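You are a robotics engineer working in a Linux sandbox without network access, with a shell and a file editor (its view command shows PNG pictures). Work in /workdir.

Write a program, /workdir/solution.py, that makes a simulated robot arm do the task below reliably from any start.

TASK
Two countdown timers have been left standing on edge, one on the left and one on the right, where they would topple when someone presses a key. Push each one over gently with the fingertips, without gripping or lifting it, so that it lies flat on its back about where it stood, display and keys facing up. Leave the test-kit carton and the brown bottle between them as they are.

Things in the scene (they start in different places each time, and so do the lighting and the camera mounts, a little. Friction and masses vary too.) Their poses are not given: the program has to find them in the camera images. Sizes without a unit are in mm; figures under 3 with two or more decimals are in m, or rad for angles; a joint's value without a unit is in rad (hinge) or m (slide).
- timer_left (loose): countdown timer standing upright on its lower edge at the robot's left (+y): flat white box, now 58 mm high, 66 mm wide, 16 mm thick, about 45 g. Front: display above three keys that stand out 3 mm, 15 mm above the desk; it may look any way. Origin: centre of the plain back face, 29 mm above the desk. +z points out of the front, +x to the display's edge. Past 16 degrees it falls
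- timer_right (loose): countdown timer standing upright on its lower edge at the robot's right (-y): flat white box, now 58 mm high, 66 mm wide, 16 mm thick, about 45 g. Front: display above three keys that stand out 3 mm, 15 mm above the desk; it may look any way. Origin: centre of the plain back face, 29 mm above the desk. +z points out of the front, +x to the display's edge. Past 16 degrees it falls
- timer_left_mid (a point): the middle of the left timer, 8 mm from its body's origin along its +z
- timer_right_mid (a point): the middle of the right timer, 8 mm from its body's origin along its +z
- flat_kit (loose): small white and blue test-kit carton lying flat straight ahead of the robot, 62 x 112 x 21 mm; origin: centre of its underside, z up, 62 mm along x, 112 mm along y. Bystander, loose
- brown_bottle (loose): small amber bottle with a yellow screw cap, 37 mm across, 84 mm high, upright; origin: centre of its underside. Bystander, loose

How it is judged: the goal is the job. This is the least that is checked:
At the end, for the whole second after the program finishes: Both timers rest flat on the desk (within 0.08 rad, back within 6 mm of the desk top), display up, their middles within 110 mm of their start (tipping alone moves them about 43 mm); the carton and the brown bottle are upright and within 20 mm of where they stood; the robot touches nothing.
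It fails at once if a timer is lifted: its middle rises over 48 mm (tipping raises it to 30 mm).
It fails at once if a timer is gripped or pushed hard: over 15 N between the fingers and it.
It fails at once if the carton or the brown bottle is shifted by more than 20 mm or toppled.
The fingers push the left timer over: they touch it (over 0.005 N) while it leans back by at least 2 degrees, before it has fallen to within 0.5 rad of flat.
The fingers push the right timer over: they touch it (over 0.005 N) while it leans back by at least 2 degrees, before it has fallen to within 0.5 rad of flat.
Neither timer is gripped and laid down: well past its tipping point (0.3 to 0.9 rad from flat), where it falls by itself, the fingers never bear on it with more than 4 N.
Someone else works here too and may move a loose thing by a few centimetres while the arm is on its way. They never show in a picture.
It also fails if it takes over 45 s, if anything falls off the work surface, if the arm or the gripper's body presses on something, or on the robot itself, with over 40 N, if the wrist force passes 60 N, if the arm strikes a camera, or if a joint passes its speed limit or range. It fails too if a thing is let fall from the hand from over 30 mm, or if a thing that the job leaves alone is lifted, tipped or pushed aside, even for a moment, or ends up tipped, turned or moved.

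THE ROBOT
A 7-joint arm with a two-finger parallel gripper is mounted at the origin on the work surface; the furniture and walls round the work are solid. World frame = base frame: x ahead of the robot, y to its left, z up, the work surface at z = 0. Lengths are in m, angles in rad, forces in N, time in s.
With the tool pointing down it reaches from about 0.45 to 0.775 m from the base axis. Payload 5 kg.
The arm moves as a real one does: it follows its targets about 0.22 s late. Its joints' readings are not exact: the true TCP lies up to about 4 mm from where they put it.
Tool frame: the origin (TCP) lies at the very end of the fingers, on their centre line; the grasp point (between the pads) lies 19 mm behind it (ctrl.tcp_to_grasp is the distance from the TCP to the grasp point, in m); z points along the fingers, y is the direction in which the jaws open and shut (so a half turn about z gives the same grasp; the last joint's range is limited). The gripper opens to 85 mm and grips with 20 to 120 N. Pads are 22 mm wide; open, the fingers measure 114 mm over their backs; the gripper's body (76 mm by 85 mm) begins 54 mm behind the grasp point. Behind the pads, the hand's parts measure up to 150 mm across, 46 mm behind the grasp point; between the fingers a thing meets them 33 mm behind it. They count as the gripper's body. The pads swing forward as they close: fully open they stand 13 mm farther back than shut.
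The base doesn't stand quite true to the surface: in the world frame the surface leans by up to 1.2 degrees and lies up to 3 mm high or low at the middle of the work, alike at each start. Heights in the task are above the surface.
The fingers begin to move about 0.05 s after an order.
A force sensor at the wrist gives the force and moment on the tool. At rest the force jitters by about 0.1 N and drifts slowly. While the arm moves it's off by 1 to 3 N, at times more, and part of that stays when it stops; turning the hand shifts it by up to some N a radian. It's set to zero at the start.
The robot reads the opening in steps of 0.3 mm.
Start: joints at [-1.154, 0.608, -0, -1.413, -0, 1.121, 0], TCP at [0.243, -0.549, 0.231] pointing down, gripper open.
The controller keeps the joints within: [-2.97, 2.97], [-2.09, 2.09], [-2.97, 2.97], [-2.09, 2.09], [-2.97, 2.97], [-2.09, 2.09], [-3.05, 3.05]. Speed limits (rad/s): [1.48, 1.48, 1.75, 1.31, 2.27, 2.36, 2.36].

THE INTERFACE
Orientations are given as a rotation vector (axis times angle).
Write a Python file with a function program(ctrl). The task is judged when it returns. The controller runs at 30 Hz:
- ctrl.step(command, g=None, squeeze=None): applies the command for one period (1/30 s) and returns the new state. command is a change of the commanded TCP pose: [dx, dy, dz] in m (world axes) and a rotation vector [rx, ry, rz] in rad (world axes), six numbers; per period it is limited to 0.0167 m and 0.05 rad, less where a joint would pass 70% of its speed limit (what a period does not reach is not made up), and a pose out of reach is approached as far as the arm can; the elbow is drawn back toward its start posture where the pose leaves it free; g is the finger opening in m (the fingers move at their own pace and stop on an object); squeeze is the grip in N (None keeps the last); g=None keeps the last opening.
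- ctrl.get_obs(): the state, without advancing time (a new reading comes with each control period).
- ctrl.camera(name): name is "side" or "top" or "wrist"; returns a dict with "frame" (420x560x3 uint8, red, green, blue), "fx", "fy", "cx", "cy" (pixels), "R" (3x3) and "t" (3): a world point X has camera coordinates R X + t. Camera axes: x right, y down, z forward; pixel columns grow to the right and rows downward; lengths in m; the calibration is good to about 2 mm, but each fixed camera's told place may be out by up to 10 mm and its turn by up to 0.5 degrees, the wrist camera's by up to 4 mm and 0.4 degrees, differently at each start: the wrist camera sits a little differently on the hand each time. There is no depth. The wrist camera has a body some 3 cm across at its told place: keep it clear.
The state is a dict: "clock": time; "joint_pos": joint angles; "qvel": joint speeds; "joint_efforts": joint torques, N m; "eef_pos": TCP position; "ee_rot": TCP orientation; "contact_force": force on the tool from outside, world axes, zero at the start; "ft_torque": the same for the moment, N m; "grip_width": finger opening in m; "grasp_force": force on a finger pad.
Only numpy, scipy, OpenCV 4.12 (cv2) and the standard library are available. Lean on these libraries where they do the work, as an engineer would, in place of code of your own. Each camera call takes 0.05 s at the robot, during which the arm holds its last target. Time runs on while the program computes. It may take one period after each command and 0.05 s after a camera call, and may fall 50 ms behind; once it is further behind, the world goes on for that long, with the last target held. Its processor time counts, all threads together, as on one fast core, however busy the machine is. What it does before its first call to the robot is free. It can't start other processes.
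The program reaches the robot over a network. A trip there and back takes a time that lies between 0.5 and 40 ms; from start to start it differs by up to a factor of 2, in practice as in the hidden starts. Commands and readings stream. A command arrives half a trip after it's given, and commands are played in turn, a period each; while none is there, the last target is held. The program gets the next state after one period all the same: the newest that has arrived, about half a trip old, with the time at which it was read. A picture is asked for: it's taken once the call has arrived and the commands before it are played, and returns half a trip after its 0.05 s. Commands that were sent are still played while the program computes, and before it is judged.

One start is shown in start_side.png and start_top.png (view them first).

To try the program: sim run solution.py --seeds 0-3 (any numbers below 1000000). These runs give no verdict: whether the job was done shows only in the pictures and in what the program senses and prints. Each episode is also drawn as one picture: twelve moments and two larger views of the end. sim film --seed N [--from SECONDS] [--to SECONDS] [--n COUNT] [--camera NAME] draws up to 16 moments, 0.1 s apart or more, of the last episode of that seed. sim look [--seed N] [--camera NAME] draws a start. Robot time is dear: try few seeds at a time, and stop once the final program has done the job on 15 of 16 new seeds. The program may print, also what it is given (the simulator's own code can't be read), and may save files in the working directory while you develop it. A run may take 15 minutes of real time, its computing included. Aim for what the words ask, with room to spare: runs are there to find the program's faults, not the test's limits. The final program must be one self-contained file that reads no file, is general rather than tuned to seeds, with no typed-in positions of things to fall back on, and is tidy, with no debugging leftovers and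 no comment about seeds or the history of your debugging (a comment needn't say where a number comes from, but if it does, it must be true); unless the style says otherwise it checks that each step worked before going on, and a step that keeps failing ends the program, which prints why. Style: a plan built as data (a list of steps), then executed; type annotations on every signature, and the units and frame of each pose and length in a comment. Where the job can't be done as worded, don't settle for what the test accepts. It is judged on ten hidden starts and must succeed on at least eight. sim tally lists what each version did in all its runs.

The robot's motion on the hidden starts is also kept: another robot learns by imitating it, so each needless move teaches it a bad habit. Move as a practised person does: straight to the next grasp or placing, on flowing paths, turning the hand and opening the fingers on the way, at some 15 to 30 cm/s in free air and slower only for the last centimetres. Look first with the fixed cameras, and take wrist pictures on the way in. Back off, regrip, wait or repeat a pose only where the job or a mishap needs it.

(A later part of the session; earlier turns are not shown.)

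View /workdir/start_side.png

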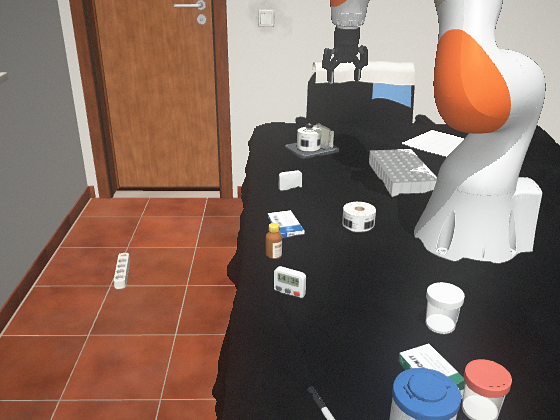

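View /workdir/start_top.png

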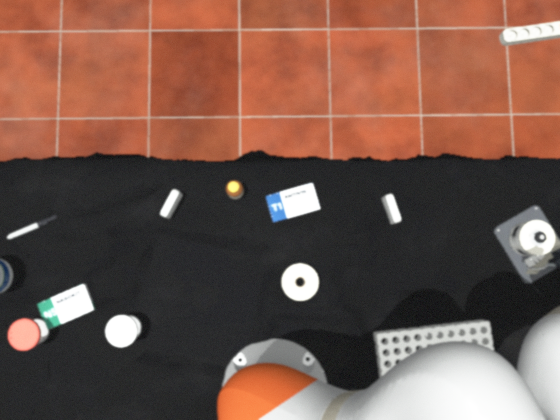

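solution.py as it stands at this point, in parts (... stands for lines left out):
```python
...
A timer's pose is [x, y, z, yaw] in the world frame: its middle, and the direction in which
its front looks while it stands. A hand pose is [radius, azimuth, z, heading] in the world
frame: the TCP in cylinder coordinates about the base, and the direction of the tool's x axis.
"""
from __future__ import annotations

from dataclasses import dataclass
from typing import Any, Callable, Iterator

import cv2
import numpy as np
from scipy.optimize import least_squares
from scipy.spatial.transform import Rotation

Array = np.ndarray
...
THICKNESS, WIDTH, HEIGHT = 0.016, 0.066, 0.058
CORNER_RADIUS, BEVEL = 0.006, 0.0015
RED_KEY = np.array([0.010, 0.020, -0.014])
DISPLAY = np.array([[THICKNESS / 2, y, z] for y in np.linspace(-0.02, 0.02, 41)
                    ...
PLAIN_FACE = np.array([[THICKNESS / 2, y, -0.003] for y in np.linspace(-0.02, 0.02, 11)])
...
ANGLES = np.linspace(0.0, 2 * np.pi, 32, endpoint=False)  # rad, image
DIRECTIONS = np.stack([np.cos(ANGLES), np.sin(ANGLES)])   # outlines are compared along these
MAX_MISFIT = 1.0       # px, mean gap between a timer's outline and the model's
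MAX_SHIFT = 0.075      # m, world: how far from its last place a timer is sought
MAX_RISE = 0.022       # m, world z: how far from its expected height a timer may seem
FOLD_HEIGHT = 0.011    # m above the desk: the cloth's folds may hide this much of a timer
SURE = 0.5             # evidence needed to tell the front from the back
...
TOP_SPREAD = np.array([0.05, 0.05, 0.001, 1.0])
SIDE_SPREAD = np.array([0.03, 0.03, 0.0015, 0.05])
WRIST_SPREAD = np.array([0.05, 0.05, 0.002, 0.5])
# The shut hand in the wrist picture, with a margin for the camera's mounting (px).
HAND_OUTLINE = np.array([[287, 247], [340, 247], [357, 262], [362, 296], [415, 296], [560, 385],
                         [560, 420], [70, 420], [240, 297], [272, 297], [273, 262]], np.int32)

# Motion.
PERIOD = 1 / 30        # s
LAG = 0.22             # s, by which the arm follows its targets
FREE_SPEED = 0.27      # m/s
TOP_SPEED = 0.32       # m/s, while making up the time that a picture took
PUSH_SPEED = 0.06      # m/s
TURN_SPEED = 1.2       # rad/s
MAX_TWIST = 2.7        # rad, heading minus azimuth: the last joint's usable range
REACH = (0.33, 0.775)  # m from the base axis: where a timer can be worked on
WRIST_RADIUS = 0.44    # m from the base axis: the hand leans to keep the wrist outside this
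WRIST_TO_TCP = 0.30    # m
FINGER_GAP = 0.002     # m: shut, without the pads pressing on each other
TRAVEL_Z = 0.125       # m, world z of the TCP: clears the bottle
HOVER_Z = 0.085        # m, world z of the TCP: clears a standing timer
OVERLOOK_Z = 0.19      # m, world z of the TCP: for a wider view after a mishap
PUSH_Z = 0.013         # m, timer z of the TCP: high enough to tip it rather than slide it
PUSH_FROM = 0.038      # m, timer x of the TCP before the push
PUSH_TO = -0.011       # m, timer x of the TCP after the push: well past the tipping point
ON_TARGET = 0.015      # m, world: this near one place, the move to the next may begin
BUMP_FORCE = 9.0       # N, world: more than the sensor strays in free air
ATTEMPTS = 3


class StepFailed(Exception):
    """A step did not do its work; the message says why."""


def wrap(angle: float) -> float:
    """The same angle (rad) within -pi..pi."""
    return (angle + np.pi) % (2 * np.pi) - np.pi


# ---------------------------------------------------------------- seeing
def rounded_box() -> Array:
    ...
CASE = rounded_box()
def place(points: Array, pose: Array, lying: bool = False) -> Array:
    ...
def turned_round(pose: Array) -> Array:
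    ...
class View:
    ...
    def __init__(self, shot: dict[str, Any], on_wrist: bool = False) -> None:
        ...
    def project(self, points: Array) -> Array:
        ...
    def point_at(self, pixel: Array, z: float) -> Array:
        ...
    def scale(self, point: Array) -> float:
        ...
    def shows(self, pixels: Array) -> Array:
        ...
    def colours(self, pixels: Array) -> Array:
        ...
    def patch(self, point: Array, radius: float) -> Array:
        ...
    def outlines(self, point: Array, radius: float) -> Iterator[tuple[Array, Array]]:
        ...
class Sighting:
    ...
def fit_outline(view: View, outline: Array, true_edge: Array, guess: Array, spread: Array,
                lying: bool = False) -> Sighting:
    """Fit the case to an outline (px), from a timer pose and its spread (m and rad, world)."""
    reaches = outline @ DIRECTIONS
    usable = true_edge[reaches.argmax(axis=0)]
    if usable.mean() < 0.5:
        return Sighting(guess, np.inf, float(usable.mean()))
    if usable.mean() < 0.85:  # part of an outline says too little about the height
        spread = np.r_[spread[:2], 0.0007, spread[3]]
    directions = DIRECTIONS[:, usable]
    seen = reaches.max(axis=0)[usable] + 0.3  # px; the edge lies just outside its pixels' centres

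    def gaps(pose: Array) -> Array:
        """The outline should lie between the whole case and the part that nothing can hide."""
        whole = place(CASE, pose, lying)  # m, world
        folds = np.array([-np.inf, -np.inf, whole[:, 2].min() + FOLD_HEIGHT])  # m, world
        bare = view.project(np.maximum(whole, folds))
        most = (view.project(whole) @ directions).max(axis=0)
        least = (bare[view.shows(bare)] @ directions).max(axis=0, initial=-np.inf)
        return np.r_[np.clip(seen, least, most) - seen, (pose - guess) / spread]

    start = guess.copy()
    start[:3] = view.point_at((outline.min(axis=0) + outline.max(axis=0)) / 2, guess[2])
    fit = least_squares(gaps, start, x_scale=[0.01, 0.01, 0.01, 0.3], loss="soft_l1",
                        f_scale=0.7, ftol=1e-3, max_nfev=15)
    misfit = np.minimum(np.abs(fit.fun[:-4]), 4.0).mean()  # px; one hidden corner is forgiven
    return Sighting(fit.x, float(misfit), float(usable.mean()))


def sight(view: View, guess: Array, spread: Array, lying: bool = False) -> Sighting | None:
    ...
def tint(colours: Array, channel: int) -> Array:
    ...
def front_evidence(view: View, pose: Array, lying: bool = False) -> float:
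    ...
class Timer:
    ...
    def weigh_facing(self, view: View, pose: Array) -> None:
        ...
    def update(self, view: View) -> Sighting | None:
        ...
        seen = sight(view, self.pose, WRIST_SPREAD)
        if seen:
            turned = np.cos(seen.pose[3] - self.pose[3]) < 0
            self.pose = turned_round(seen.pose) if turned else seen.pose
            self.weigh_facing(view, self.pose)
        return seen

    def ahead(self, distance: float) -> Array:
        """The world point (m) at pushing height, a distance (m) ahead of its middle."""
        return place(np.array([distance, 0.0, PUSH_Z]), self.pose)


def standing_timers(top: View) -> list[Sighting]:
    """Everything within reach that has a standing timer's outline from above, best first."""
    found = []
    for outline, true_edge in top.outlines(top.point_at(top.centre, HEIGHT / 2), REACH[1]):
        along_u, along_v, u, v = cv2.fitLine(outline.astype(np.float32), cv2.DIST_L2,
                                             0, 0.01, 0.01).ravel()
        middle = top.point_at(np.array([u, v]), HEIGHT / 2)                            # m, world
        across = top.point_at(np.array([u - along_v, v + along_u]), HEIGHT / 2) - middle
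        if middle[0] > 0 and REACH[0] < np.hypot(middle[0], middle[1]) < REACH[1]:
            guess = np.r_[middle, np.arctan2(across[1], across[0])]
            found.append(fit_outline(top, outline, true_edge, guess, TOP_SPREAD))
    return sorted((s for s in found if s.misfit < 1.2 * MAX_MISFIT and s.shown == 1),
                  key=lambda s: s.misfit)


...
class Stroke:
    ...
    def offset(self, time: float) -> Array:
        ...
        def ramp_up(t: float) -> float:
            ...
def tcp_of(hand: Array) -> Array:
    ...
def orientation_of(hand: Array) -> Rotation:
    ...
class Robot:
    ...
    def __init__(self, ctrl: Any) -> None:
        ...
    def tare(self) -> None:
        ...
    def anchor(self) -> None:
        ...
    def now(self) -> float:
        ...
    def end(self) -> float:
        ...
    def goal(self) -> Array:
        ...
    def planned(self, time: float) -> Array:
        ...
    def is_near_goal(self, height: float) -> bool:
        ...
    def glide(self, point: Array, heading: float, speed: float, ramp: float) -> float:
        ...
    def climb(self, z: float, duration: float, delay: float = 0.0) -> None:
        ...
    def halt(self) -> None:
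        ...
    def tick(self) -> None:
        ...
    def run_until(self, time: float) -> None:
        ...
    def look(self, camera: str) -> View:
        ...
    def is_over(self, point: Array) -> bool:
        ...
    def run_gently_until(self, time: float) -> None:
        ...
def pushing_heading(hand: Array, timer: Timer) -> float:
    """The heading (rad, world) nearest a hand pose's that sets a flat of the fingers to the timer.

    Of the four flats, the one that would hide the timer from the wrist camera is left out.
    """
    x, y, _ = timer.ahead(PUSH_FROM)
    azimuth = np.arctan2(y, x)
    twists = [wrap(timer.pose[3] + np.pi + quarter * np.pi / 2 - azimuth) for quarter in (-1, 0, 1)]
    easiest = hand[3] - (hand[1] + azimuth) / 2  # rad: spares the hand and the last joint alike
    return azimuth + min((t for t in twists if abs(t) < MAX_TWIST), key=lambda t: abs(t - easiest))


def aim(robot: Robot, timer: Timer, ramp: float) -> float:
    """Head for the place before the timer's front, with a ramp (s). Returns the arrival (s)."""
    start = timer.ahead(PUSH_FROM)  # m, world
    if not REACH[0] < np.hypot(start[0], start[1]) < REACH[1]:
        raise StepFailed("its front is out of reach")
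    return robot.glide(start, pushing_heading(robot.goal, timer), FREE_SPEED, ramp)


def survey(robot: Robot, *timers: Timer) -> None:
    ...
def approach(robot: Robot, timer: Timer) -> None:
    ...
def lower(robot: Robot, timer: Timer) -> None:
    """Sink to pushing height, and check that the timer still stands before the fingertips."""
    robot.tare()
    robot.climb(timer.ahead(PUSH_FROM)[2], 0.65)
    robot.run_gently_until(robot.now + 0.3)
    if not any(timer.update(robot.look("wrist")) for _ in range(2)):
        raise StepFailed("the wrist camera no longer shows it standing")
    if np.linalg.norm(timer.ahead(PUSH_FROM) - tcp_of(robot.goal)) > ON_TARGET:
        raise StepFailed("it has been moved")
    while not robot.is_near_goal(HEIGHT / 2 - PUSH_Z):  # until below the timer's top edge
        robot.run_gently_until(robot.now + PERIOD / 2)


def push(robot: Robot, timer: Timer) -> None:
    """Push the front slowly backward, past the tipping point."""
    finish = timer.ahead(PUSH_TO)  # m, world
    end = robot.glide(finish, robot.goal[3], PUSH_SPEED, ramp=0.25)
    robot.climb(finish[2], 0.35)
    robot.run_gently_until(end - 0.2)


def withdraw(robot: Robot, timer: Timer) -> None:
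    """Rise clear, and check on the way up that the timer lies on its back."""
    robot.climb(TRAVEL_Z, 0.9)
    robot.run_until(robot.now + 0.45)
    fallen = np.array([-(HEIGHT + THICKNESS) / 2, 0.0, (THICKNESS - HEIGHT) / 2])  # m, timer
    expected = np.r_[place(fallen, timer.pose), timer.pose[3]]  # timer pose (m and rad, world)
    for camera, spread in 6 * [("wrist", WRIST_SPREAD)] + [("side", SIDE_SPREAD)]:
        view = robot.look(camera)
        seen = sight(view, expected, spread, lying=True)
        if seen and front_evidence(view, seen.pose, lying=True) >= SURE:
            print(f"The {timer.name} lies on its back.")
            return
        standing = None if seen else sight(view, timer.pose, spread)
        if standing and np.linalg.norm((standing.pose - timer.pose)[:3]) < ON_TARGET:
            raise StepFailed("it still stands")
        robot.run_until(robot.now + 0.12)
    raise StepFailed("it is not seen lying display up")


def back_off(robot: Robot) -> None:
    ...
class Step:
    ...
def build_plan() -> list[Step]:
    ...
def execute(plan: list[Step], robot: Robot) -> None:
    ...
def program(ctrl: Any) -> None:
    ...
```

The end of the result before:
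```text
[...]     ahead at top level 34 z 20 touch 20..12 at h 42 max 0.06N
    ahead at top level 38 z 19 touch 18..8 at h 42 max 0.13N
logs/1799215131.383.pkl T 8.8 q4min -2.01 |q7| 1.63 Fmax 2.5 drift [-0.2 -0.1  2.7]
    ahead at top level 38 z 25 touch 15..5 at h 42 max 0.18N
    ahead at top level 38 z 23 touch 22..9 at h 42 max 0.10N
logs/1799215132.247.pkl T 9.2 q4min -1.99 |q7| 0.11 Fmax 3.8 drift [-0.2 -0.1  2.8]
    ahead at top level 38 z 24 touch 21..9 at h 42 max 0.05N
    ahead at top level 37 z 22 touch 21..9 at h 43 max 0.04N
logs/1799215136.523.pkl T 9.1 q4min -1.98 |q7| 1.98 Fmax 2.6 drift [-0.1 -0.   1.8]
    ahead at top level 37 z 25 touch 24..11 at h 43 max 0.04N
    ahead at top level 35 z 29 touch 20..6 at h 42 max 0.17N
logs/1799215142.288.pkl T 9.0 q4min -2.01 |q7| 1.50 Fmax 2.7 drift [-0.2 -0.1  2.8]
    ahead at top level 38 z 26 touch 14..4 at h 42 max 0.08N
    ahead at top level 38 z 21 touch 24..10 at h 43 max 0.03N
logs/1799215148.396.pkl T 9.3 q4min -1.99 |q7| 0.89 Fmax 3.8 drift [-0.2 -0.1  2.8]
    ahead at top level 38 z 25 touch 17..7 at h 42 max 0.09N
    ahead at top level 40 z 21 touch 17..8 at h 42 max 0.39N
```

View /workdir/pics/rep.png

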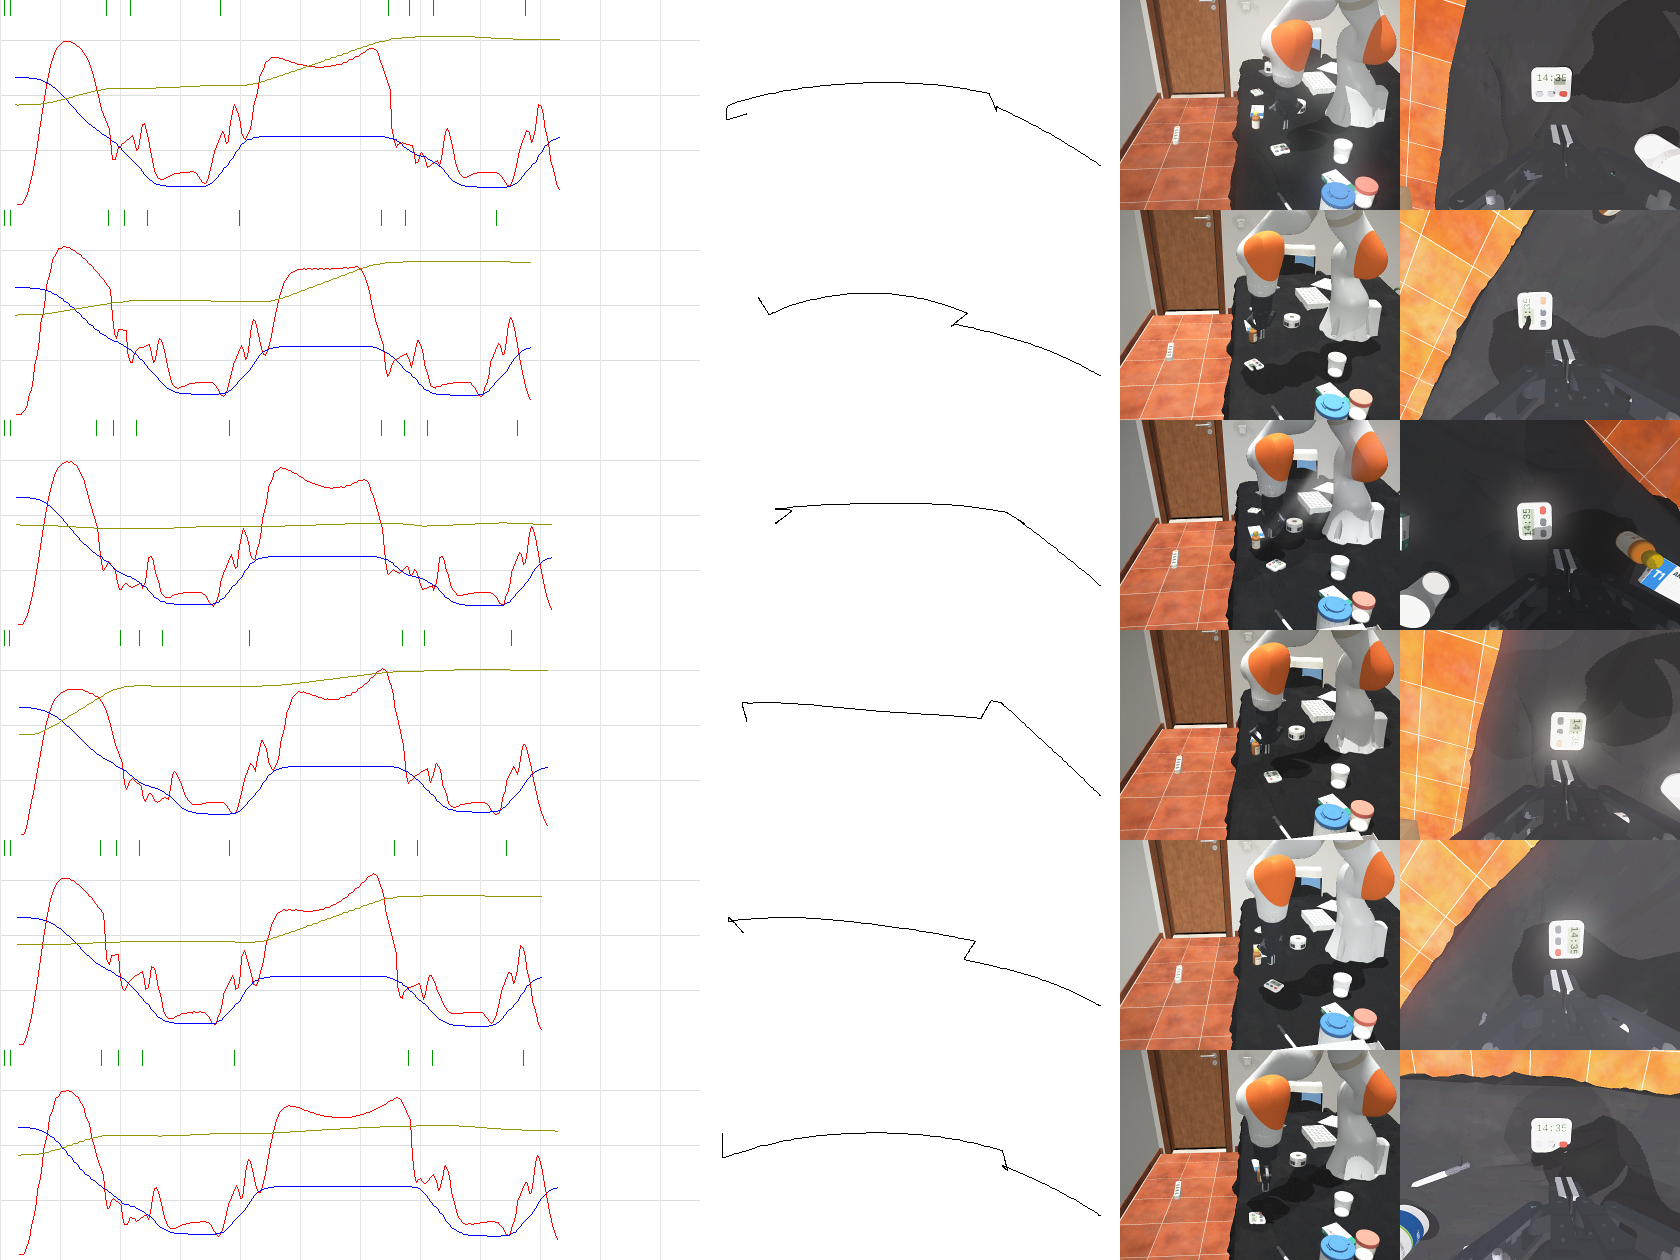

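```bash
cd /workdir; python - <<'E'
s=open('solution.py').read()
def rep(a,b,n=1):
    global s
    assert s.count(a)==n,(a,s.count(a))
    s=s.replace(a,b)
rep('''    def ahead(self, distance: float) -> Array:
        """The world point (m) at pushing height, a distance (m) ahead of its middle."""
        return place(np.array([distance, 0.0, PUSH_Z]), self.pose)
''','''    def ahead(self, distance: float, heading: float) -> Array:
        """The TCP (m, world) on the push's line, a distance (m) ahead of the timer's middle.

        heading (rad, world) is the hand's: set sideways, it keeps the timer in the camera's view.
        """
        aside = -PUSH_ASIDE * np.sin(heading - self.pose[3])  # m, timer y
        return place(np.array([distance, aside, PUSH_Z]), self.pose)
''')
rep("ON_TARGET = 0.015 ","PUSH_ASIDE = 0.008     # m, timer y of the TCP at most: the pads still span the middle\nON_TARGET = 0.015 ")
rep('''    x, y, _ = timer.ahead(PUSH_FROM)
    azimuth = np.arctan2(y, x)
    twists = [wrap(timer.pose[3] + np.pi + quarter * np.pi / 2 - azimuth) for quarter in (-1, 0, 1)]
''','''    azimuth = np.arctan2(timer.pose[1], timer.pose[0])                    # rad, world
    twists = wrap(timer.pose[3] + np.pi / 2 * np.arange(1, 4) - azimuth)  # rad
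    twists = twists[np.abs(twists) < MAX_TWIST]
''')
rep("    return azimuth + min((t for t in twists if abs(t) < MAX_TWIST), key=lambda t: abs(t - easiest))","    return float(azimuth + twists[np.abs(twists - easiest).argmin()])")
rep("def wrap(angle: float) -> float:","def wrap(angle: float | Array) -> float | Array:")
rep('''    start = timer.ahead(PUSH_FROM)  # m, world
''','''    heading = pushing_heading(robot.goal, timer)  # rad, world
    start = timer.ahead(PUSH_FROM, heading)       # m, world
''')
rep("robot.glide(start, pushing_heading(robot.goal, timer), FREE_SPEED","robot.glide(start, heading, FREE_SPEED")
rep('''    robot.tare()
    robot.climb(timer.ahead(PUSH_FROM)[2], 0.65)''','''    heading = robot.goal[3]  # rad, world
    robot.tare()
    robot.climb(timer.ahead(PUSH_FROM, heading)[2], 0.65)''')
rep("timer.ahead(PUSH_FROM) - tcp_of","timer.ahead(PUSH_FROM, heading) - tcp_of")
rep('''    finish = timer.ahead(PUSH_TO)  # m, world
    end = robot.glide(finish, robot.goal[3],''','''    heading = robot.goal[3]                 # rad, world
    finish = timer.ahead(PUSH_TO, heading)  # m, world
    end = robot.glide(finish, heading,''')
rep('''        if seen and front_evidence(view, seen.pose, lying=True) >= SURE:
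''','''        evidence = front_evidence(view, seen.pose if seen else expected, lying=True)
        if evidence >= (SURE if seen else 1 + SURE):  # without an outline: both key and display
''')
rep("key=lambda s: s.misfit",'key=attrgetter("misfit")')
rep("from typing import","from operator import attrgetter\nfrom typing import")
rep("usable.mean() < 0.5:","usable.mean() < 0.45:")
rep("FREE_SPEED = 0.27","FREE_SPEED = 0.26")
rep("ATTEMPTS = 3\n","ATTEMPTS = 3           # per timer\n")
open('solution.py','w').write(s)
E
awk 'length>100' solution.py; cat solution.py
```

```text
"""Push two upright countdown timers over onto their backs with the shut fingertips.

The top camera finds the timers, the side camera tells front from back, and the wrist camera
corrects both on the way in. Each timer is pushed high on its front until it falls by itself.

Lengths are in m, angles in rad, times in s, forces in N. Frames:
  world  the robot's base: x ahead, y left, z up
  tool   origin at the TCP, z along the fingers, y along the jaws, the camera on the +x side
  timer  origin at its middle, x out of the front, z toward the display's edge
A timer's pose is [x, y, z, yaw] in the world frame: its middle, and the direction in which
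its front looks while it stands. A hand pose is [radius, azimuth, z, heading] in the world
frame: the TCP in cylinder coordinates about the base, and the direction of the tool's x axis.
"""
from __future__ import annotations

from dataclasses import dataclass
from operator import attrgetter
from typing import Any, Callable, Iterator

import cv2
import numpy as np
from scipy.optimize import least_squares
from scipy.spatial.transform import Rotation

Array = np.ndarray

# The timer (m, timer frame).
THICKNESS, WIDTH, HEIGHT = 0.016, 0.066, 0.058
CORNER_RADIUS, BEVEL = 0.006, 0.0015
RED_KEY = np.array([0.010, 0.020, -0.014])
DISPLAY = np.array([[THICKNESS / 2, y, z] for y in np.linspace(-0.02, 0.02, 41)
                    for z in np.linspace(0.007, 0.015, 9)])
PLAIN_FACE = np.array([[THICKNESS / 2, y, -0.003] for y in np.linspace(-0.02, 0.02, 11)])

# Vision.
ANGLES = np.linspace(0.0, 2 * np.pi, 32, endpoint=False)  # rad, image
DIRECTIONS = np.stack([np.cos(ANGLES), np.sin(ANGLES)])   # outlines are compared along these
MAX_MISFIT = 1.0       # px, mean gap between a timer's outline and the model's
MAX_SHIFT = 0.075      # m, world: how far from its last place a timer is sought
MAX_RISE = 0.022       # m, world z: how far from its expected height a timer may seem
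FOLD_HEIGHT = 0.011    # m above the desk: the cloth's folds may hide this much of a timer
SURE = 0.5             # evidence needed to tell the front from the back
# How far a timer may be from the pose expected of it, for each camera (m and rad, world).
TOP_SPREAD = np.array([0.05, 0.05, 0.001, 1.0])
SIDE_SPREAD = np.array([0.03, 0.03, 0.0015, 0.05])
WRIST_SPREAD = np.array([0.05, 0.05, 0.002, 0.5])
# The shut hand in the wrist picture, with a margin for the camera's mounting (px).
HAND_OUTLINE = np.array([[287, 247], [340, 247], [357, 262], [362, 296], [415, 296], [560, 385],
                         [560, 420], [70, 420], [240, 297], [272, 297], [273, 262]], np.int32)

# Motion.
PERIOD = 1 / 30        # s
LAG = 0.22             # s, by which the arm follows its targets
FREE_SPEED = 0.26      # m/s
TOP_SPEED = 0.32       # m/s, while making up the time that a picture took
PUSH_SPEED = 0.06      # m/s
TURN_SPEED = 1.2       # rad/s
MAX_TWIST = 2.7        # rad, heading minus azimuth: the last joint's usable range
REACH = (0.33, 0.775)  # m from the base axis: where a timer can be worked on
WRIST_RADIUS = 0.44    # m from the base axis: the hand leans to keep the wrist outside this
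WRIST_TO_TCP = 0.30    # m
FINGER_GAP = 0.002     # m: shut, without the pads pressing on each other
TRAVEL_Z = 0.125       # m, world z of the TCP: clears the bottle
HOVER_Z = 0.085        # m, world z of the TCP: clears a standing timer
OVERLOOK_Z = 0.19      # m, world z of the TCP: for a wider view after a mishap
PUSH_Z = 0.013         # m, timer z of the TCP: high enough to tip it rather than slide it
PUSH_FROM = 0.038      # m, timer x of the TCP before the push
PUSH_TO = -0.011       # m, timer x of the TCP after the push: well past the tipping point
PUSH_ASIDE = 0.008     # m, timer y of the TCP at most: the pads still span the middle
ON_TARGET = 0.015      # m, world: this near one place, the move to the next may begin
BUMP_FORCE = 9.0       # N, world: more than the sensor strays in free air
ATTEMPTS = 3           # per timer


class StepFailed(Exception):
    """A step did not do its work; the message says why."""


def wrap(angle: float | Array) -> float | Array:
    """The same angle (rad) within -pi..pi."""
    return (angle + np.pi) % (2 * np.pi) - np.pi


# ---------------------------------------------------------------- seeing

def rounded_box() -> Array:
    """Points (m, timer frame) whose convex hull is the timer's case."""
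    arc = np.linspace(0.0, np.pi / 2, 4)
    rims = ((CORNER_RADIUS, THICKNESS / 2), (CORNER_RADIUS - BEVEL, THICKNESS / 2 + BEVEL))
    corner = np.array([[x - BEVEL, WIDTH / 2 - CORNER_RADIUS + r * np.cos(a),
                        HEIGHT / 2 - CORNER_RADIUS + r * np.sin(a)]
                       for r, x in rims for a in arc])
    return np.vstack([corner * [i, j, k] for i in (-1, 1) for j in (-1, 1) for k in (-1, 1)])


CASE = rounded_box()


def place(points: Array, pose: Array, lying: bool = False) -> Array:
    """Timer-frame points (m) in the world frame, for a timer standing or on its back."""
    if lying:
        points = points[..., ::-1] * [-1, 1, 1]
    c, s = np.cos(pose[3]), np.sin(pose[3])
    return points @ np.array([[c, s, 0], [-s, c, 0], [0, 0, 1]]) + pose[:3]


def turned_round(pose: Array) -> Array:
    """The timer pose (m and rad, world) with front and back exchanged."""
    return np.r_[pose[:3], wrap(pose[3] + np.pi)]


class View:
    """One picture with its calibration, and which of its pixels are free of the hand."""

    def __init__(self, shot: dict[str, Any], on_wrist: bool = False) -> None:
        self.rgb = np.asarray(shot["frame"])
        self.rotation, self.shift = np.asarray(shot["R"]), np.asarray(shot["t"])
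        self.focal = np.array([shot["fx"], shot["fy"]])   # px
        self.centre = np.array([shot["cx"], shot["cy"]])  # px
        self.eye = -self.rotation.T @ self.shift          # m, world
        self.white = cv2.min(cv2.min(self.rgb[..., 0], self.rgb[..., 1]), self.rgb[..., 2])
        self.free = np.ones(self.white.shape, np.uint8)
        if on_wrist:
            cv2.fillPoly(self.free, [HAND_OUTLINE], 0)

    def project(self, points: Array) -> Array:
        """Pixels of world points (m)."""
        local = points @ self.rotation.T + self.shift
        return local[..., :2] / np.maximum(local[..., 2:], 0.01) * self.focal + self.centre

    def point_at(self, pixel: Array, z: float) -> Array:
        """The world point (m) seen at a pixel, given its world height z (m)."""
        ray = self.rotation.T @ np.r_[(pixel - self.centre) / self.focal, 1.0]
        return self.eye + ray * (z - self.eye[2]) / ray[2]

    def scale(self, point: Array) -> float:
        """Pixels per m at a world point (m)."""
        return float(self.focal[0] / max((self.rotation @ point + self.shift)[2], 0.01))

    def shows(self, pixels: Array) -> Array:
        """For each pixel, whether it is in the picture and not hidden by the hand."""
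        u, v = np.rint(pixels).astype(int).T
        rows, columns = self.free.shape
        inside = (u >= 0) & (v >= 0) & (u < columns) & (v < rows)
        return inside & (self.free[v % rows, u % columns] > 0)

    def colours(self, pixels: Array) -> Array:
        """The colours of those of the pixels that it shows."""
        u, v = np.rint(pixels[self.shows(pixels)]).astype(int).T
        return self.rgb[v, u].astype(float)

    def patch(self, point: Array, radius: float) -> Array:
        """The colours seen within about a radius (m) of a world point (m)."""
        span = np.linspace(-1, 1, 9) * radius * self.scale(point)  # px
        return self.colours(self.project(point) + np.dstack(np.meshgrid(span, span)).reshape(-1, 2))

    def outlines(self, point: Array, radius: float) -> Iterator[tuple[Array, Array]]:
        """White patches of a timer's size within radius (m) of a world point (m).

        Yields each patch's outline (px), and for each outline point whether it is a true
        edge rather than a cut by the hand or the picture's border. Shade and glare call for
        different thresholds, so the patches come once for each of several.
        """
        scale = self.scale(point)
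        middle, size = self.project(point), self.white.shape[::-1]
        u0, v0 = np.clip(middle - radius * scale, 0, size).astype(int)
        u1, v1 = np.clip(middle + radius * scale, 0, size).astype(int)
        white, free = self.white[v0:v1, u0:u1], self.free[v0:v1, u0:u1]
        if free.sum() < 400:
            return
        cloth = float(np.percentile(white[free > 0], 60))
        uncut = cv2.erode(free, np.ones((3, 3), np.uint8), borderValue=0) > 0
        for share in (0.35, 0.2, 0.6):
            mask = (white > cloth + share * (255 - cloth)).astype(np.uint8) & free
            for contour in cv2.findContours(mask, cv2.RETR_EXTERNAL, cv2.CHAIN_APPROX_NONE)[0]:
                length = max(cv2.minAreaRect(contour)[1]) / scale
                area = cv2.contourArea(cv2.convexHull(contour)) / scale ** 2
                if 0.5 * WIDTH < length < 1.8 * WIDTH and area > 0.5 * WIDTH * THICKNESS:
                    pixels = contour[:, 0]
                    yield pixels + [u0, v0], uncut[pixels[:, 1], pixels[:, 0]]


@dataclass(frozen=True)
class Sighting:
    pose: Array    # timer pose (m and rad, world), possibly with front and back exchanged
    misfit: float  # px
    shown: float   # share of the outline that was in view


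def fit_outline(view: View, outline: Array, true_edge: Array, guess: Array, spread: Array,
                lying: bool = False) -> Sighting:
    """Fit the case to an outline (px), from a timer pose and its spread (m and rad, world)."""
    reaches = outline @ DIRECTIONS
    usable = true_edge[reaches.argmax(axis=0)]
    if usable.mean() < 0.45:
        return Sighting(guess, np.inf, float(usable.mean()))
    if usable.mean() < 0.85:  # part of an outline says too little about the height
        spread = np.r_[spread[:2], 0.0007, spread[3]]
    directions = DIRECTIONS[:, usable]
    seen = reaches.max(axis=0)[usable] + 0.3  # px; the edge lies just outside its pixels' centres

    def gaps(pose: Array) -> Array:
        """The outline should lie between the whole case and the part that nothing can hide."""
        whole = place(CASE, pose, lying)  # m, world
        folds = np.array([-np.inf, -np.inf, whole[:, 2].min() + FOLD_HEIGHT])  # m, world
        bare = view.project(np.maximum(whole, folds))
        most = (view.project(whole) @ directions).max(axis=0)
        least = (bare[view.shows(bare)] @ directions).max(axis=0, initial=-np.inf)
        return np.r_[np.clip(seen, least, most) - seen, (pose - guess) / spread]

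    start = guess.copy()
    start[:3] = view.point_at((outline.min(axis=0) + outline.max(axis=0)) / 2, guess[2])
    fit = least_squares(gaps, start, x_scale=[0.01, 0.01, 0.01, 0.3], loss="soft_l1",
                        f_scale=0.7, ftol=1e-3, max_nfev=15)
    misfit = np.minimum(np.abs(fit.fun[:-4]), 4.0).mean()  # px; one hidden corner is forgiven
    return Sighting(fit.x, float(misfit), float(usable.mean()))


def sight(view: View, guess: Array, spread: Array, lying: bool = False) -> Sighting | None:
    """Look for a timer near a pose that is known to within a spread (m and rad, world)."""
    tolerance = MAX_MISFIT * max(1.0, view.scale(guess[:3]) / 1000)  # px
    if lying:  # folds reach up to its face
        tolerance *= 1.5
    best = None
    for outline, true_edge in view.outlines(guess[:3], MAX_SHIFT + WIDTH / 2):
        seen = fit_outline(view, outline, true_edge, guess, spread, lying)
        off = seen.pose - guess  # m and rad, world
        if (seen.misfit < (best.misfit if best else tolerance)
                and np.hypot(off[0], off[1]) < MAX_SHIFT and abs(off[2]) < MAX_RISE):
            best = seen
            if best.misfit < 0.3 * tolerance:
                break
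    return best


def tint(colours: Array, channel: int) -> Array:
    """By how much one channel of each colour exceeds the mean of the other two."""
    return 1.5 * (colours[:, channel] - colours.mean(axis=1))


def front_evidence(view: View, pose: Array, lying: bool = False) -> float:
    """How well the picture bears out a front where the pose (m and rad, world) puts it.

    The red key and the green display each count up to 1; a blank face counts -1. Both are
    judged against their surroundings, as the light tints the case and may wash out the display.
    """
    key = place(RED_KEY, pose, lying)  # m, world
    at_key, around_key = view.patch(key, 0.004), view.patch(key, 0.014)
    red = 0.0
    if len(at_key) and len(around_key):
        redness = np.max(tint(at_key, 0)) - np.median(tint(around_key, 0))
        red = float(np.clip((redness - 18) / 20, 0, 1))

    normal = place(np.array([1.0, 0.0, 0.0]), pose, lying) - pose[:3]  # world
    line_of_sight = view.eye - key                                     # m, world
    face_on = normal @ line_of_sight / np.linalg.norm(line_of_sight)
    face_size = face_on * view.scale(key) * HEIGHT                     # px
    display, plain = (view.colours(view.project(place(points, pose, lying)))
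                      for points in (DISPLAY, PLAIN_FACE))
    if face_size < 3.5 or len(display) < len(DISPLAY) / 2 or len(plain) < 3:
        return red
    greenness = np.percentile(tint(display, 1), 92) - np.median(tint(plain, 1))
    green = float(np.clip((greenness - 5) / 4, 0, 1))
    blank = red + green == 0 and len(display) == len(DISPLAY) and view.shows(view.project(key))
    return -1.0 if blank else red + green


@dataclass
class Timer:
    """What is known of one timer."""
    name: str
    side: int                  # sign of its world y
    pose: Array | None = None  # timer pose (m and rad, world) while it stands
    evidence: float = 0.0      # that the pose has front and back the right way round

    def weigh_facing(self, view: View, pose: Array) -> None:
        """Add a picture's evidence; pose (m and rad, world) is where that picture shows it."""
        if np.cos(pose[3] - self.pose[3]) < 0:
            pose = turned_round(pose)
        total = (self.evidence + front_evidence(view, pose)
                 - front_evidence(view, turned_round(pose)))
        if total < 0:
            self.pose = turned_round(self.pose)
        self.evidence = min(abs(total), 2.0)

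    def update(self, view: View) -> Sighting | None:
        """Correct the pose from a wrist picture, if that shows the timer standing."""
        seen = sight(view, self.pose, WRIST_SPREAD)
        if seen:
            turned = np.cos(seen.pose[3] - self.pose[3]) < 0
            self.pose = turned_round(seen.pose) if turned else seen.pose
            self.weigh_facing(view, self.pose)
        return seen

    def ahead(self, distance: float, heading: float) -> Array:
        """The TCP (m, world) on the push's line, a distance (m) ahead of the timer's middle.

        heading (rad, world) is the hand's: set sideways, it keeps the timer in the camera's view.
        """
        aside = -PUSH_ASIDE * np.sin(heading - self.pose[3])  # m, timer y
        return place(np.array([distance, aside, PUSH_Z]), self.pose)


def standing_timers(top: View) -> list[Sighting]:
    """Everything within reach that has a standing timer's outline from above, best first."""
    found = []
    for outline, true_edge in top.outlines(top.point_at(top.centre, HEIGHT / 2), REACH[1]):
        along_u, along_v, u, v = cv2.fitLine(outline.astype(np.float32), cv2.DIST_L2,
                                             0, 0.01, 0.01).ravel()
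        middle = top.point_at(np.array([u, v]), HEIGHT / 2)                            # m, world
        across = top.point_at(np.array([u - along_v, v + along_u]), HEIGHT / 2) - middle
        if middle[0] > 0 and REACH[0] < np.hypot(middle[0], middle[1]) < REACH[1]:
            guess = np.r_[middle, np.arctan2(across[1], across[0])]
            found.append(fit_outline(top, outline, true_edge, guess, TOP_SPREAD))
    return sorted((s for s in found if s.misfit < 1.2 * MAX_MISFIT and s.shown == 1),
                  key=attrgetter("misfit"))


# ---------------------------------------------------------------- moving

@dataclass(frozen=True)
class Stroke:
    """A smooth change of the hand pose. Strokes add up, so overlapping ones round corners."""
    change: Array     # hand pose difference (m and rad, world)
    start: float      # s
    duration: float   # s
    ramp: float       # s, spent speeding up, and again slowing down
    cut: float = 0.0  # m toward the base at half way, to straighten the arc about it

    def offset(self, time: float) -> Array:
        """What it has added to the hand pose (m and rad, world) by a time (s)."""
        cruise = self.duration - self.ramp  # s

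        def ramp_up(t: float) -> float:
            phase = np.clip(t / self.ramp, 0, 1)
            return (self.ramp / 2 * (phase - np.sin(np.pi * phase) / np.pi)
                    + max(t - self.ramp, 0.0))

        share = (ramp_up(time - self.start) - ramp_up(time - self.start - cruise)) / cruise
        return self.change * share - [4 * share * (1 - share) * self.cut, 0.0, 0.0, 0.0]


def tcp_of(hand: Array) -> Array:
    """The TCP (m, world) of a hand pose."""
    return np.array([hand[0] * np.cos(hand[1]), hand[0] * np.sin(hand[1]), hand[2]])


def orientation_of(hand: Array) -> Rotation:
    """The tool's orientation (world): down, leaning only where the arm cannot fold further."""
    short = 0.005 * np.logaddexp(0.0, (WRIST_RADIUS - hand[0]) / 0.005)  # m, a soft max(0, ...)
    lean = np.arcsin(short / WRIST_TO_TCP) * np.array([-np.sin(hand[1]), np.cos(hand[1]), 0.0])
    return Rotation.from_rotvec(lean) * Rotation.from_euler("xz", [np.pi, hand[3]])


class Robot:
    """Plays strokes on the arm and takes pictures."""

    def __init__(self, ctrl: Any) -> None:
        self.ctrl = ctrl
        self.state = ctrl.get_obs()
        self.strokes: list[Stroke] = []
        self.anchor()
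        self.tare()

    def tare(self) -> None:
        """Take the present wrist force (N, world) as that of the free hand; the sensor drifts."""
        self.free_force = np.array(self.state["contact_force"])

    def anchor(self) -> None:
        """Start planning afresh from where the arm, at rest, really is."""
        self.sent_tcp = np.array(self.state["eef_pos"])                     # m, world
        self.sent_orientation = Rotation.from_rotvec(self.state["ee_rot"])  # world
        x, y, z = self.sent_tcp
        azimuth, x_axis = np.arctan2(y, x), self.sent_orientation.apply([1.0, 0.0, 0.0])
        heading = azimuth + wrap(np.arctan2(x_axis[1], x_axis[0]) - azimuth)
        self.origin = np.array([np.hypot(x, y), azimuth, z, heading])       # hand pose
        self.strokes = []

    @property
    def now(self) -> float:
        """The robot's clock (s)."""
        return float(self.state["clock"])

    @property
    def end(self) -> float:
        """When (s) the last stroke is over."""
        return max([self.now] + [s.start + s.duration for s in self.strokes])

    @property
    def goal(self) -> Array:
        """The hand pose (m and rad, world) at which the strokes end."""
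        return self.origin + sum(s.change for s in self.strokes)

    def planned(self, time: float) -> Array:
        """The hand pose (m and rad, world) to be commanded at a time (s)."""
        return self.origin + sum(s.offset(time) for s in self.strokes)

    def is_near_goal(self, height: float) -> bool:
        """Whether the commanded TCP is over the goal, by no more than a height (m, world z)."""
        off = self.sent_tcp - tcp_of(self.goal)  # m, world
        return bool(np.hypot(off[0], off[1]) < ON_TARGET and off[2] < height)

    def glide(self, point: Array, heading: float, speed: float, ramp: float) -> float:
        """Add a level stroke to above a world point (m), turning to a heading (rad, world).

        speed is in m/s and ramp in s. Returns when (s) the stroke is over.
        """
        goal = self.goal
        target = np.array([np.hypot(point[0], point[1]), np.arctan2(point[1], point[0]),
                           goal[2], heading])
        change = target - goal
        radius = (goal[0] + target[0]) / 2                            # m
        cut = max(0.0, min(radius * (1 - np.cos(change[1] / 2)), radius - WRIST_RADIUS))
        length = np.hypot(change[0], change[1] * (radius - cut / 2))  # m
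        turn = max(abs(change[3]), abs(change[3] - change[1]))        # rad
        duration = ramp + max(ramp, length / speed, turn / TURN_SPEED)
        self.strokes.append(Stroke(change, self.now, duration, ramp, cut))
        return self.now + duration

    def climb(self, z: float, duration: float, delay: float = 0.0) -> None:
        """Add a stroke up or down to world z (m), taking a duration (s) after a delay (s)."""
        change = np.array([0.0, 0.0, z - self.goal[2], 0.0])
        self.strokes.append(Stroke(change, self.now + delay, duration, duration / 2))

    def halt(self) -> None:
        """Drop what is left of the strokes."""
        self.origin, self.strokes = self.planned(self.now), []

    def tick(self) -> None:
        """Follow the strokes for one period."""
        hand = self.planned(self.now + PERIOD)
        move = tcp_of(hand) - self.sent_tcp                                     # m, world
        turn = (orientation_of(hand) * self.sent_orientation.inv()).as_rotvec()  # rad, world
        excess = max(1.0, np.linalg.norm(move) / (TOP_SPEED * PERIOD),
                     np.linalg.norm(turn) / (1.1 * TURN_SPEED * PERIOD))
        move, turn = move / excess, turn / excess
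        self.sent_tcp = self.sent_tcp + move
        self.sent_orientation = Rotation.from_rotvec(turn) * self.sent_orientation
        self.state = self.ctrl.step(np.r_[move, turn], g=FINGER_GAP, squeeze=20.0)

    def run_until(self, time: float) -> None:
        """Follow the strokes up to a time (s)."""
        while self.now < time:
            self.tick()

    def look(self, camera: str) -> View:
        """Take a picture."""
        shot = self.ctrl.camera(camera)
        self.state = self.ctrl.get_obs()
        return View(shot, on_wrist=camera == "wrist")

    def is_over(self, point: Array) -> bool:
        """Whether a world point (m) is close below the hand, on the wrist camera's side."""
        local = Rotation.from_rotvec(self.state["ee_rot"]).inv().apply(
            point - self.state["eef_pos"])  # m, tool
        return bool(local[0] > -0.015 and np.hypot(local[0], local[1]) < 0.08)

    def run_gently_until(self, time: float) -> None:
        """Follow the strokes up to a time (s); give up if the hand bumps into something."""
        while self.now < time:
            self.tick()
            if np.linalg.norm(self.state["contact_force"] - self.free_force) > BUMP_FORCE:
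                raise StepFailed("the hand bumped into something")


# ---------------------------------------------------------------- the steps

def pushing_heading(hand: Array, timer: Timer) -> float:
    """The heading (rad, world) nearest a hand pose's that sets a flat of the fingers to the timer.

    Of the four flats, the one that would hide the timer from the wrist camera is left out.
    """
    azimuth = np.arctan2(timer.pose[1], timer.pose[0])                    # rad, world
    twists = wrap(timer.pose[3] + np.pi / 2 * np.arange(1, 4) - azimuth)  # rad
    twists = twists[np.abs(twists) < MAX_TWIST]
    easiest = hand[3] - (hand[1] + azimuth) / 2  # rad: spares the hand and the last joint alike
    return float(azimuth + twists[np.abs(twists - easiest).argmin()])


def aim(robot: Robot, timer: Timer, ramp: float) -> float:
    """Head for the place before the timer's front, with a ramp (s). Returns the arrival (s)."""
    heading = pushing_heading(robot.goal, timer)  # rad, world
    start = timer.ahead(PUSH_FROM, heading)       # m, world
    if not REACH[0] < np.hypot(start[0], start[1]) < REACH[1]:
        raise StepFailed("its front is out of reach")
    return robot.glide(start, heading, FREE_SPEED, ramp)


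def survey(robot: Robot, *timers: Timer) -> None:
    """Find the timers from above, and tell front from back as far as the fixed cameras can."""
    side, top = robot.look("side"), robot.look("top")
    candidates = standing_timers(top)
    for timer in timers:
        poses = [s.pose for s in candidates if s.pose[1] * timer.side > 0]  # m and rad, world
        if not poses:
            raise StepFailed(f"the top camera shows no {timer.name} standing")
        timer.pose, timer.evidence = poses[0], 0.0
        for pose in poses:  # from above, a pen looks much the same: prefer what both cameras see
            seen = sight(side, pose, SIDE_SPREAD)
            if seen:
                timer.pose = pose
                timer.weigh_facing(side, seen.pose)
                break
        timer.weigh_facing(top, timer.pose)


def approach(robot: Robot, timer: Timer) -> None:
    """Swing to above the place before the timer's front, correcting by the wrist camera."""
    arrival = aim(robot, timer, ramp=0.55)
    robot.climb(TRAVEL_Z, arrival - robot.now)
    robot.climb(HOVER_Z, 0.8, delay=arrival - robot.now - 0.45)
    while robot.now < arrival - 0.1 and not robot.is_over(timer.pose[:3]):
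        robot.tick()
    while robot.now < arrival + 3.0:
        seen = timer.update(robot.look("wrist"))
        if seen:
            aim(robot, timer, ramp=0.25)
        known = seen and timer.evidence >= SURE
        if known and robot.is_near_goal(TRAVEL_Z - HOVER_Z):
            return
        robot.run_until(robot.now + 0.15)
        while known and not robot.is_near_goal(TRAVEL_Z - HOVER_Z):
            robot.tick()
    raise StepFailed("cannot tell its front from its back" if seen
                     else "the wrist camera does not show it standing")


def lower(robot: Robot, timer: Timer) -> None:
    """Sink to pushing height, and check that the timer still stands before the fingertips."""
    heading = robot.goal[3]  # rad, world
    robot.tare()
    robot.climb(timer.ahead(PUSH_FROM, heading)[2], 0.65)
    robot.run_gently_until(robot.now + 0.3)
    if not any(timer.update(robot.look("wrist")) for _ in range(2)):
        raise StepFailed("the wrist camera no longer shows it standing")
    if np.linalg.norm(timer.ahead(PUSH_FROM, heading) - tcp_of(robot.goal)) > ON_TARGET:
        raise StepFailed("it has been moved")
    while not robot.is_near_goal(HEIGHT / 2 - PUSH_Z):  # until below the timer's top edge
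        robot.run_gently_until(robot.now + PERIOD / 2)


def push(robot: Robot, timer: Timer) -> None:
    """Push the front slowly backward, past the tipping point."""
    heading = robot.goal[3]                 # rad, world
    finish = timer.ahead(PUSH_TO, heading)  # m, world
    end = robot.glide(finish, heading, PUSH_SPEED, ramp=0.25)
    robot.climb(finish[2], 0.35)
    robot.run_gently_until(end - 0.2)


def withdraw(robot: Robot, timer: Timer) -> None:
    """Rise clear, and check on the way up that the timer lies on its back."""
    robot.climb(TRAVEL_Z, 0.9)
    robot.run_until(robot.now + 0.45)
    fallen = np.array([-(HEIGHT + THICKNESS) / 2, 0.0, (THICKNESS - HEIGHT) / 2])  # m, timer
    expected = np.r_[place(fallen, timer.pose), timer.pose[3]]  # timer pose (m and rad, world)
    for camera, spread in 6 * [("wrist", WRIST_SPREAD)] + [("side", SIDE_SPREAD)]:
        view = robot.look(camera)
        seen = sight(view, expected, spread, lying=True)
        evidence = front_evidence(view, seen.pose if seen else expected, lying=True)
        if evidence >= (SURE if seen else 1 + SURE):  # without an outline: both key and display
            print(f"The {timer.name} lies on its back.")
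            return
        standing = None if seen else sight(view, timer.pose, spread)
        if standing and np.linalg.norm((standing.pose - timer.pose)[:3]) < ON_TARGET:
            raise StepFailed("it still stands")
        robot.run_until(robot.now + 0.12)
    raise StepFailed("it is not seen lying display up")


def back_off(robot: Robot) -> None:
    """After a mishap, rise straight up to where the wrist camera has a wider view."""
    robot.halt()
    robot.climb(OVERLOOK_Z, 1.0)
    robot.run_until(robot.end + 2 * LAG)
    robot.anchor()


# ---------------------------------------------------------------- the plan

@dataclass(frozen=True)
class Step:
    action: Callable[..., None]
    timers: tuple[Timer, ...]
    retry_from: int  # index in the plan at which to resume if this step fails


def build_plan() -> list[Step]:
    """Look once, then deal with the timers in the order in which the arm comes to them."""
    timers = (Timer("right timer", side=-1), Timer("left timer", side=1))
    plan = [Step(survey, timers, retry_from=0)]
    for timer in timers:
        first = len(plan)
        plan += [Step(action, (timer,), first) for action in (approach, lower, push, withdraw)]
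    return plan


def execute(plan: list[Step], robot: Robot) -> None:
    """Run the steps in turn. One that keeps failing ends the run."""
    failures = [0] * len(plan)
    index = 0
    while index < len(plan):
        step = plan[index]
        try:
            step.action(robot, *step.timers)
            index += 1
        except StepFailed as reason:
            names = " and ".join(timer.name for timer in step.timers)
            print(f"Step '{step.action.__name__}' failed for the {names}: {reason}.")
            if robot.strokes:
                back_off(robot)
            failures[step.retry_from] += 1
            if failures[step.retry_from] == ATTEMPTS:
                print(f"Stopping after {ATTEMPTS} attempts; the job is not done.")
                return
            index = step.retry_from
    robot.run_until(robot.end + LAG)


def program(ctrl: Any) -> None:
    """Lay both timers on their backs."""
    plan = build_plan()
    execute(plan, Robot(ctrl))
```

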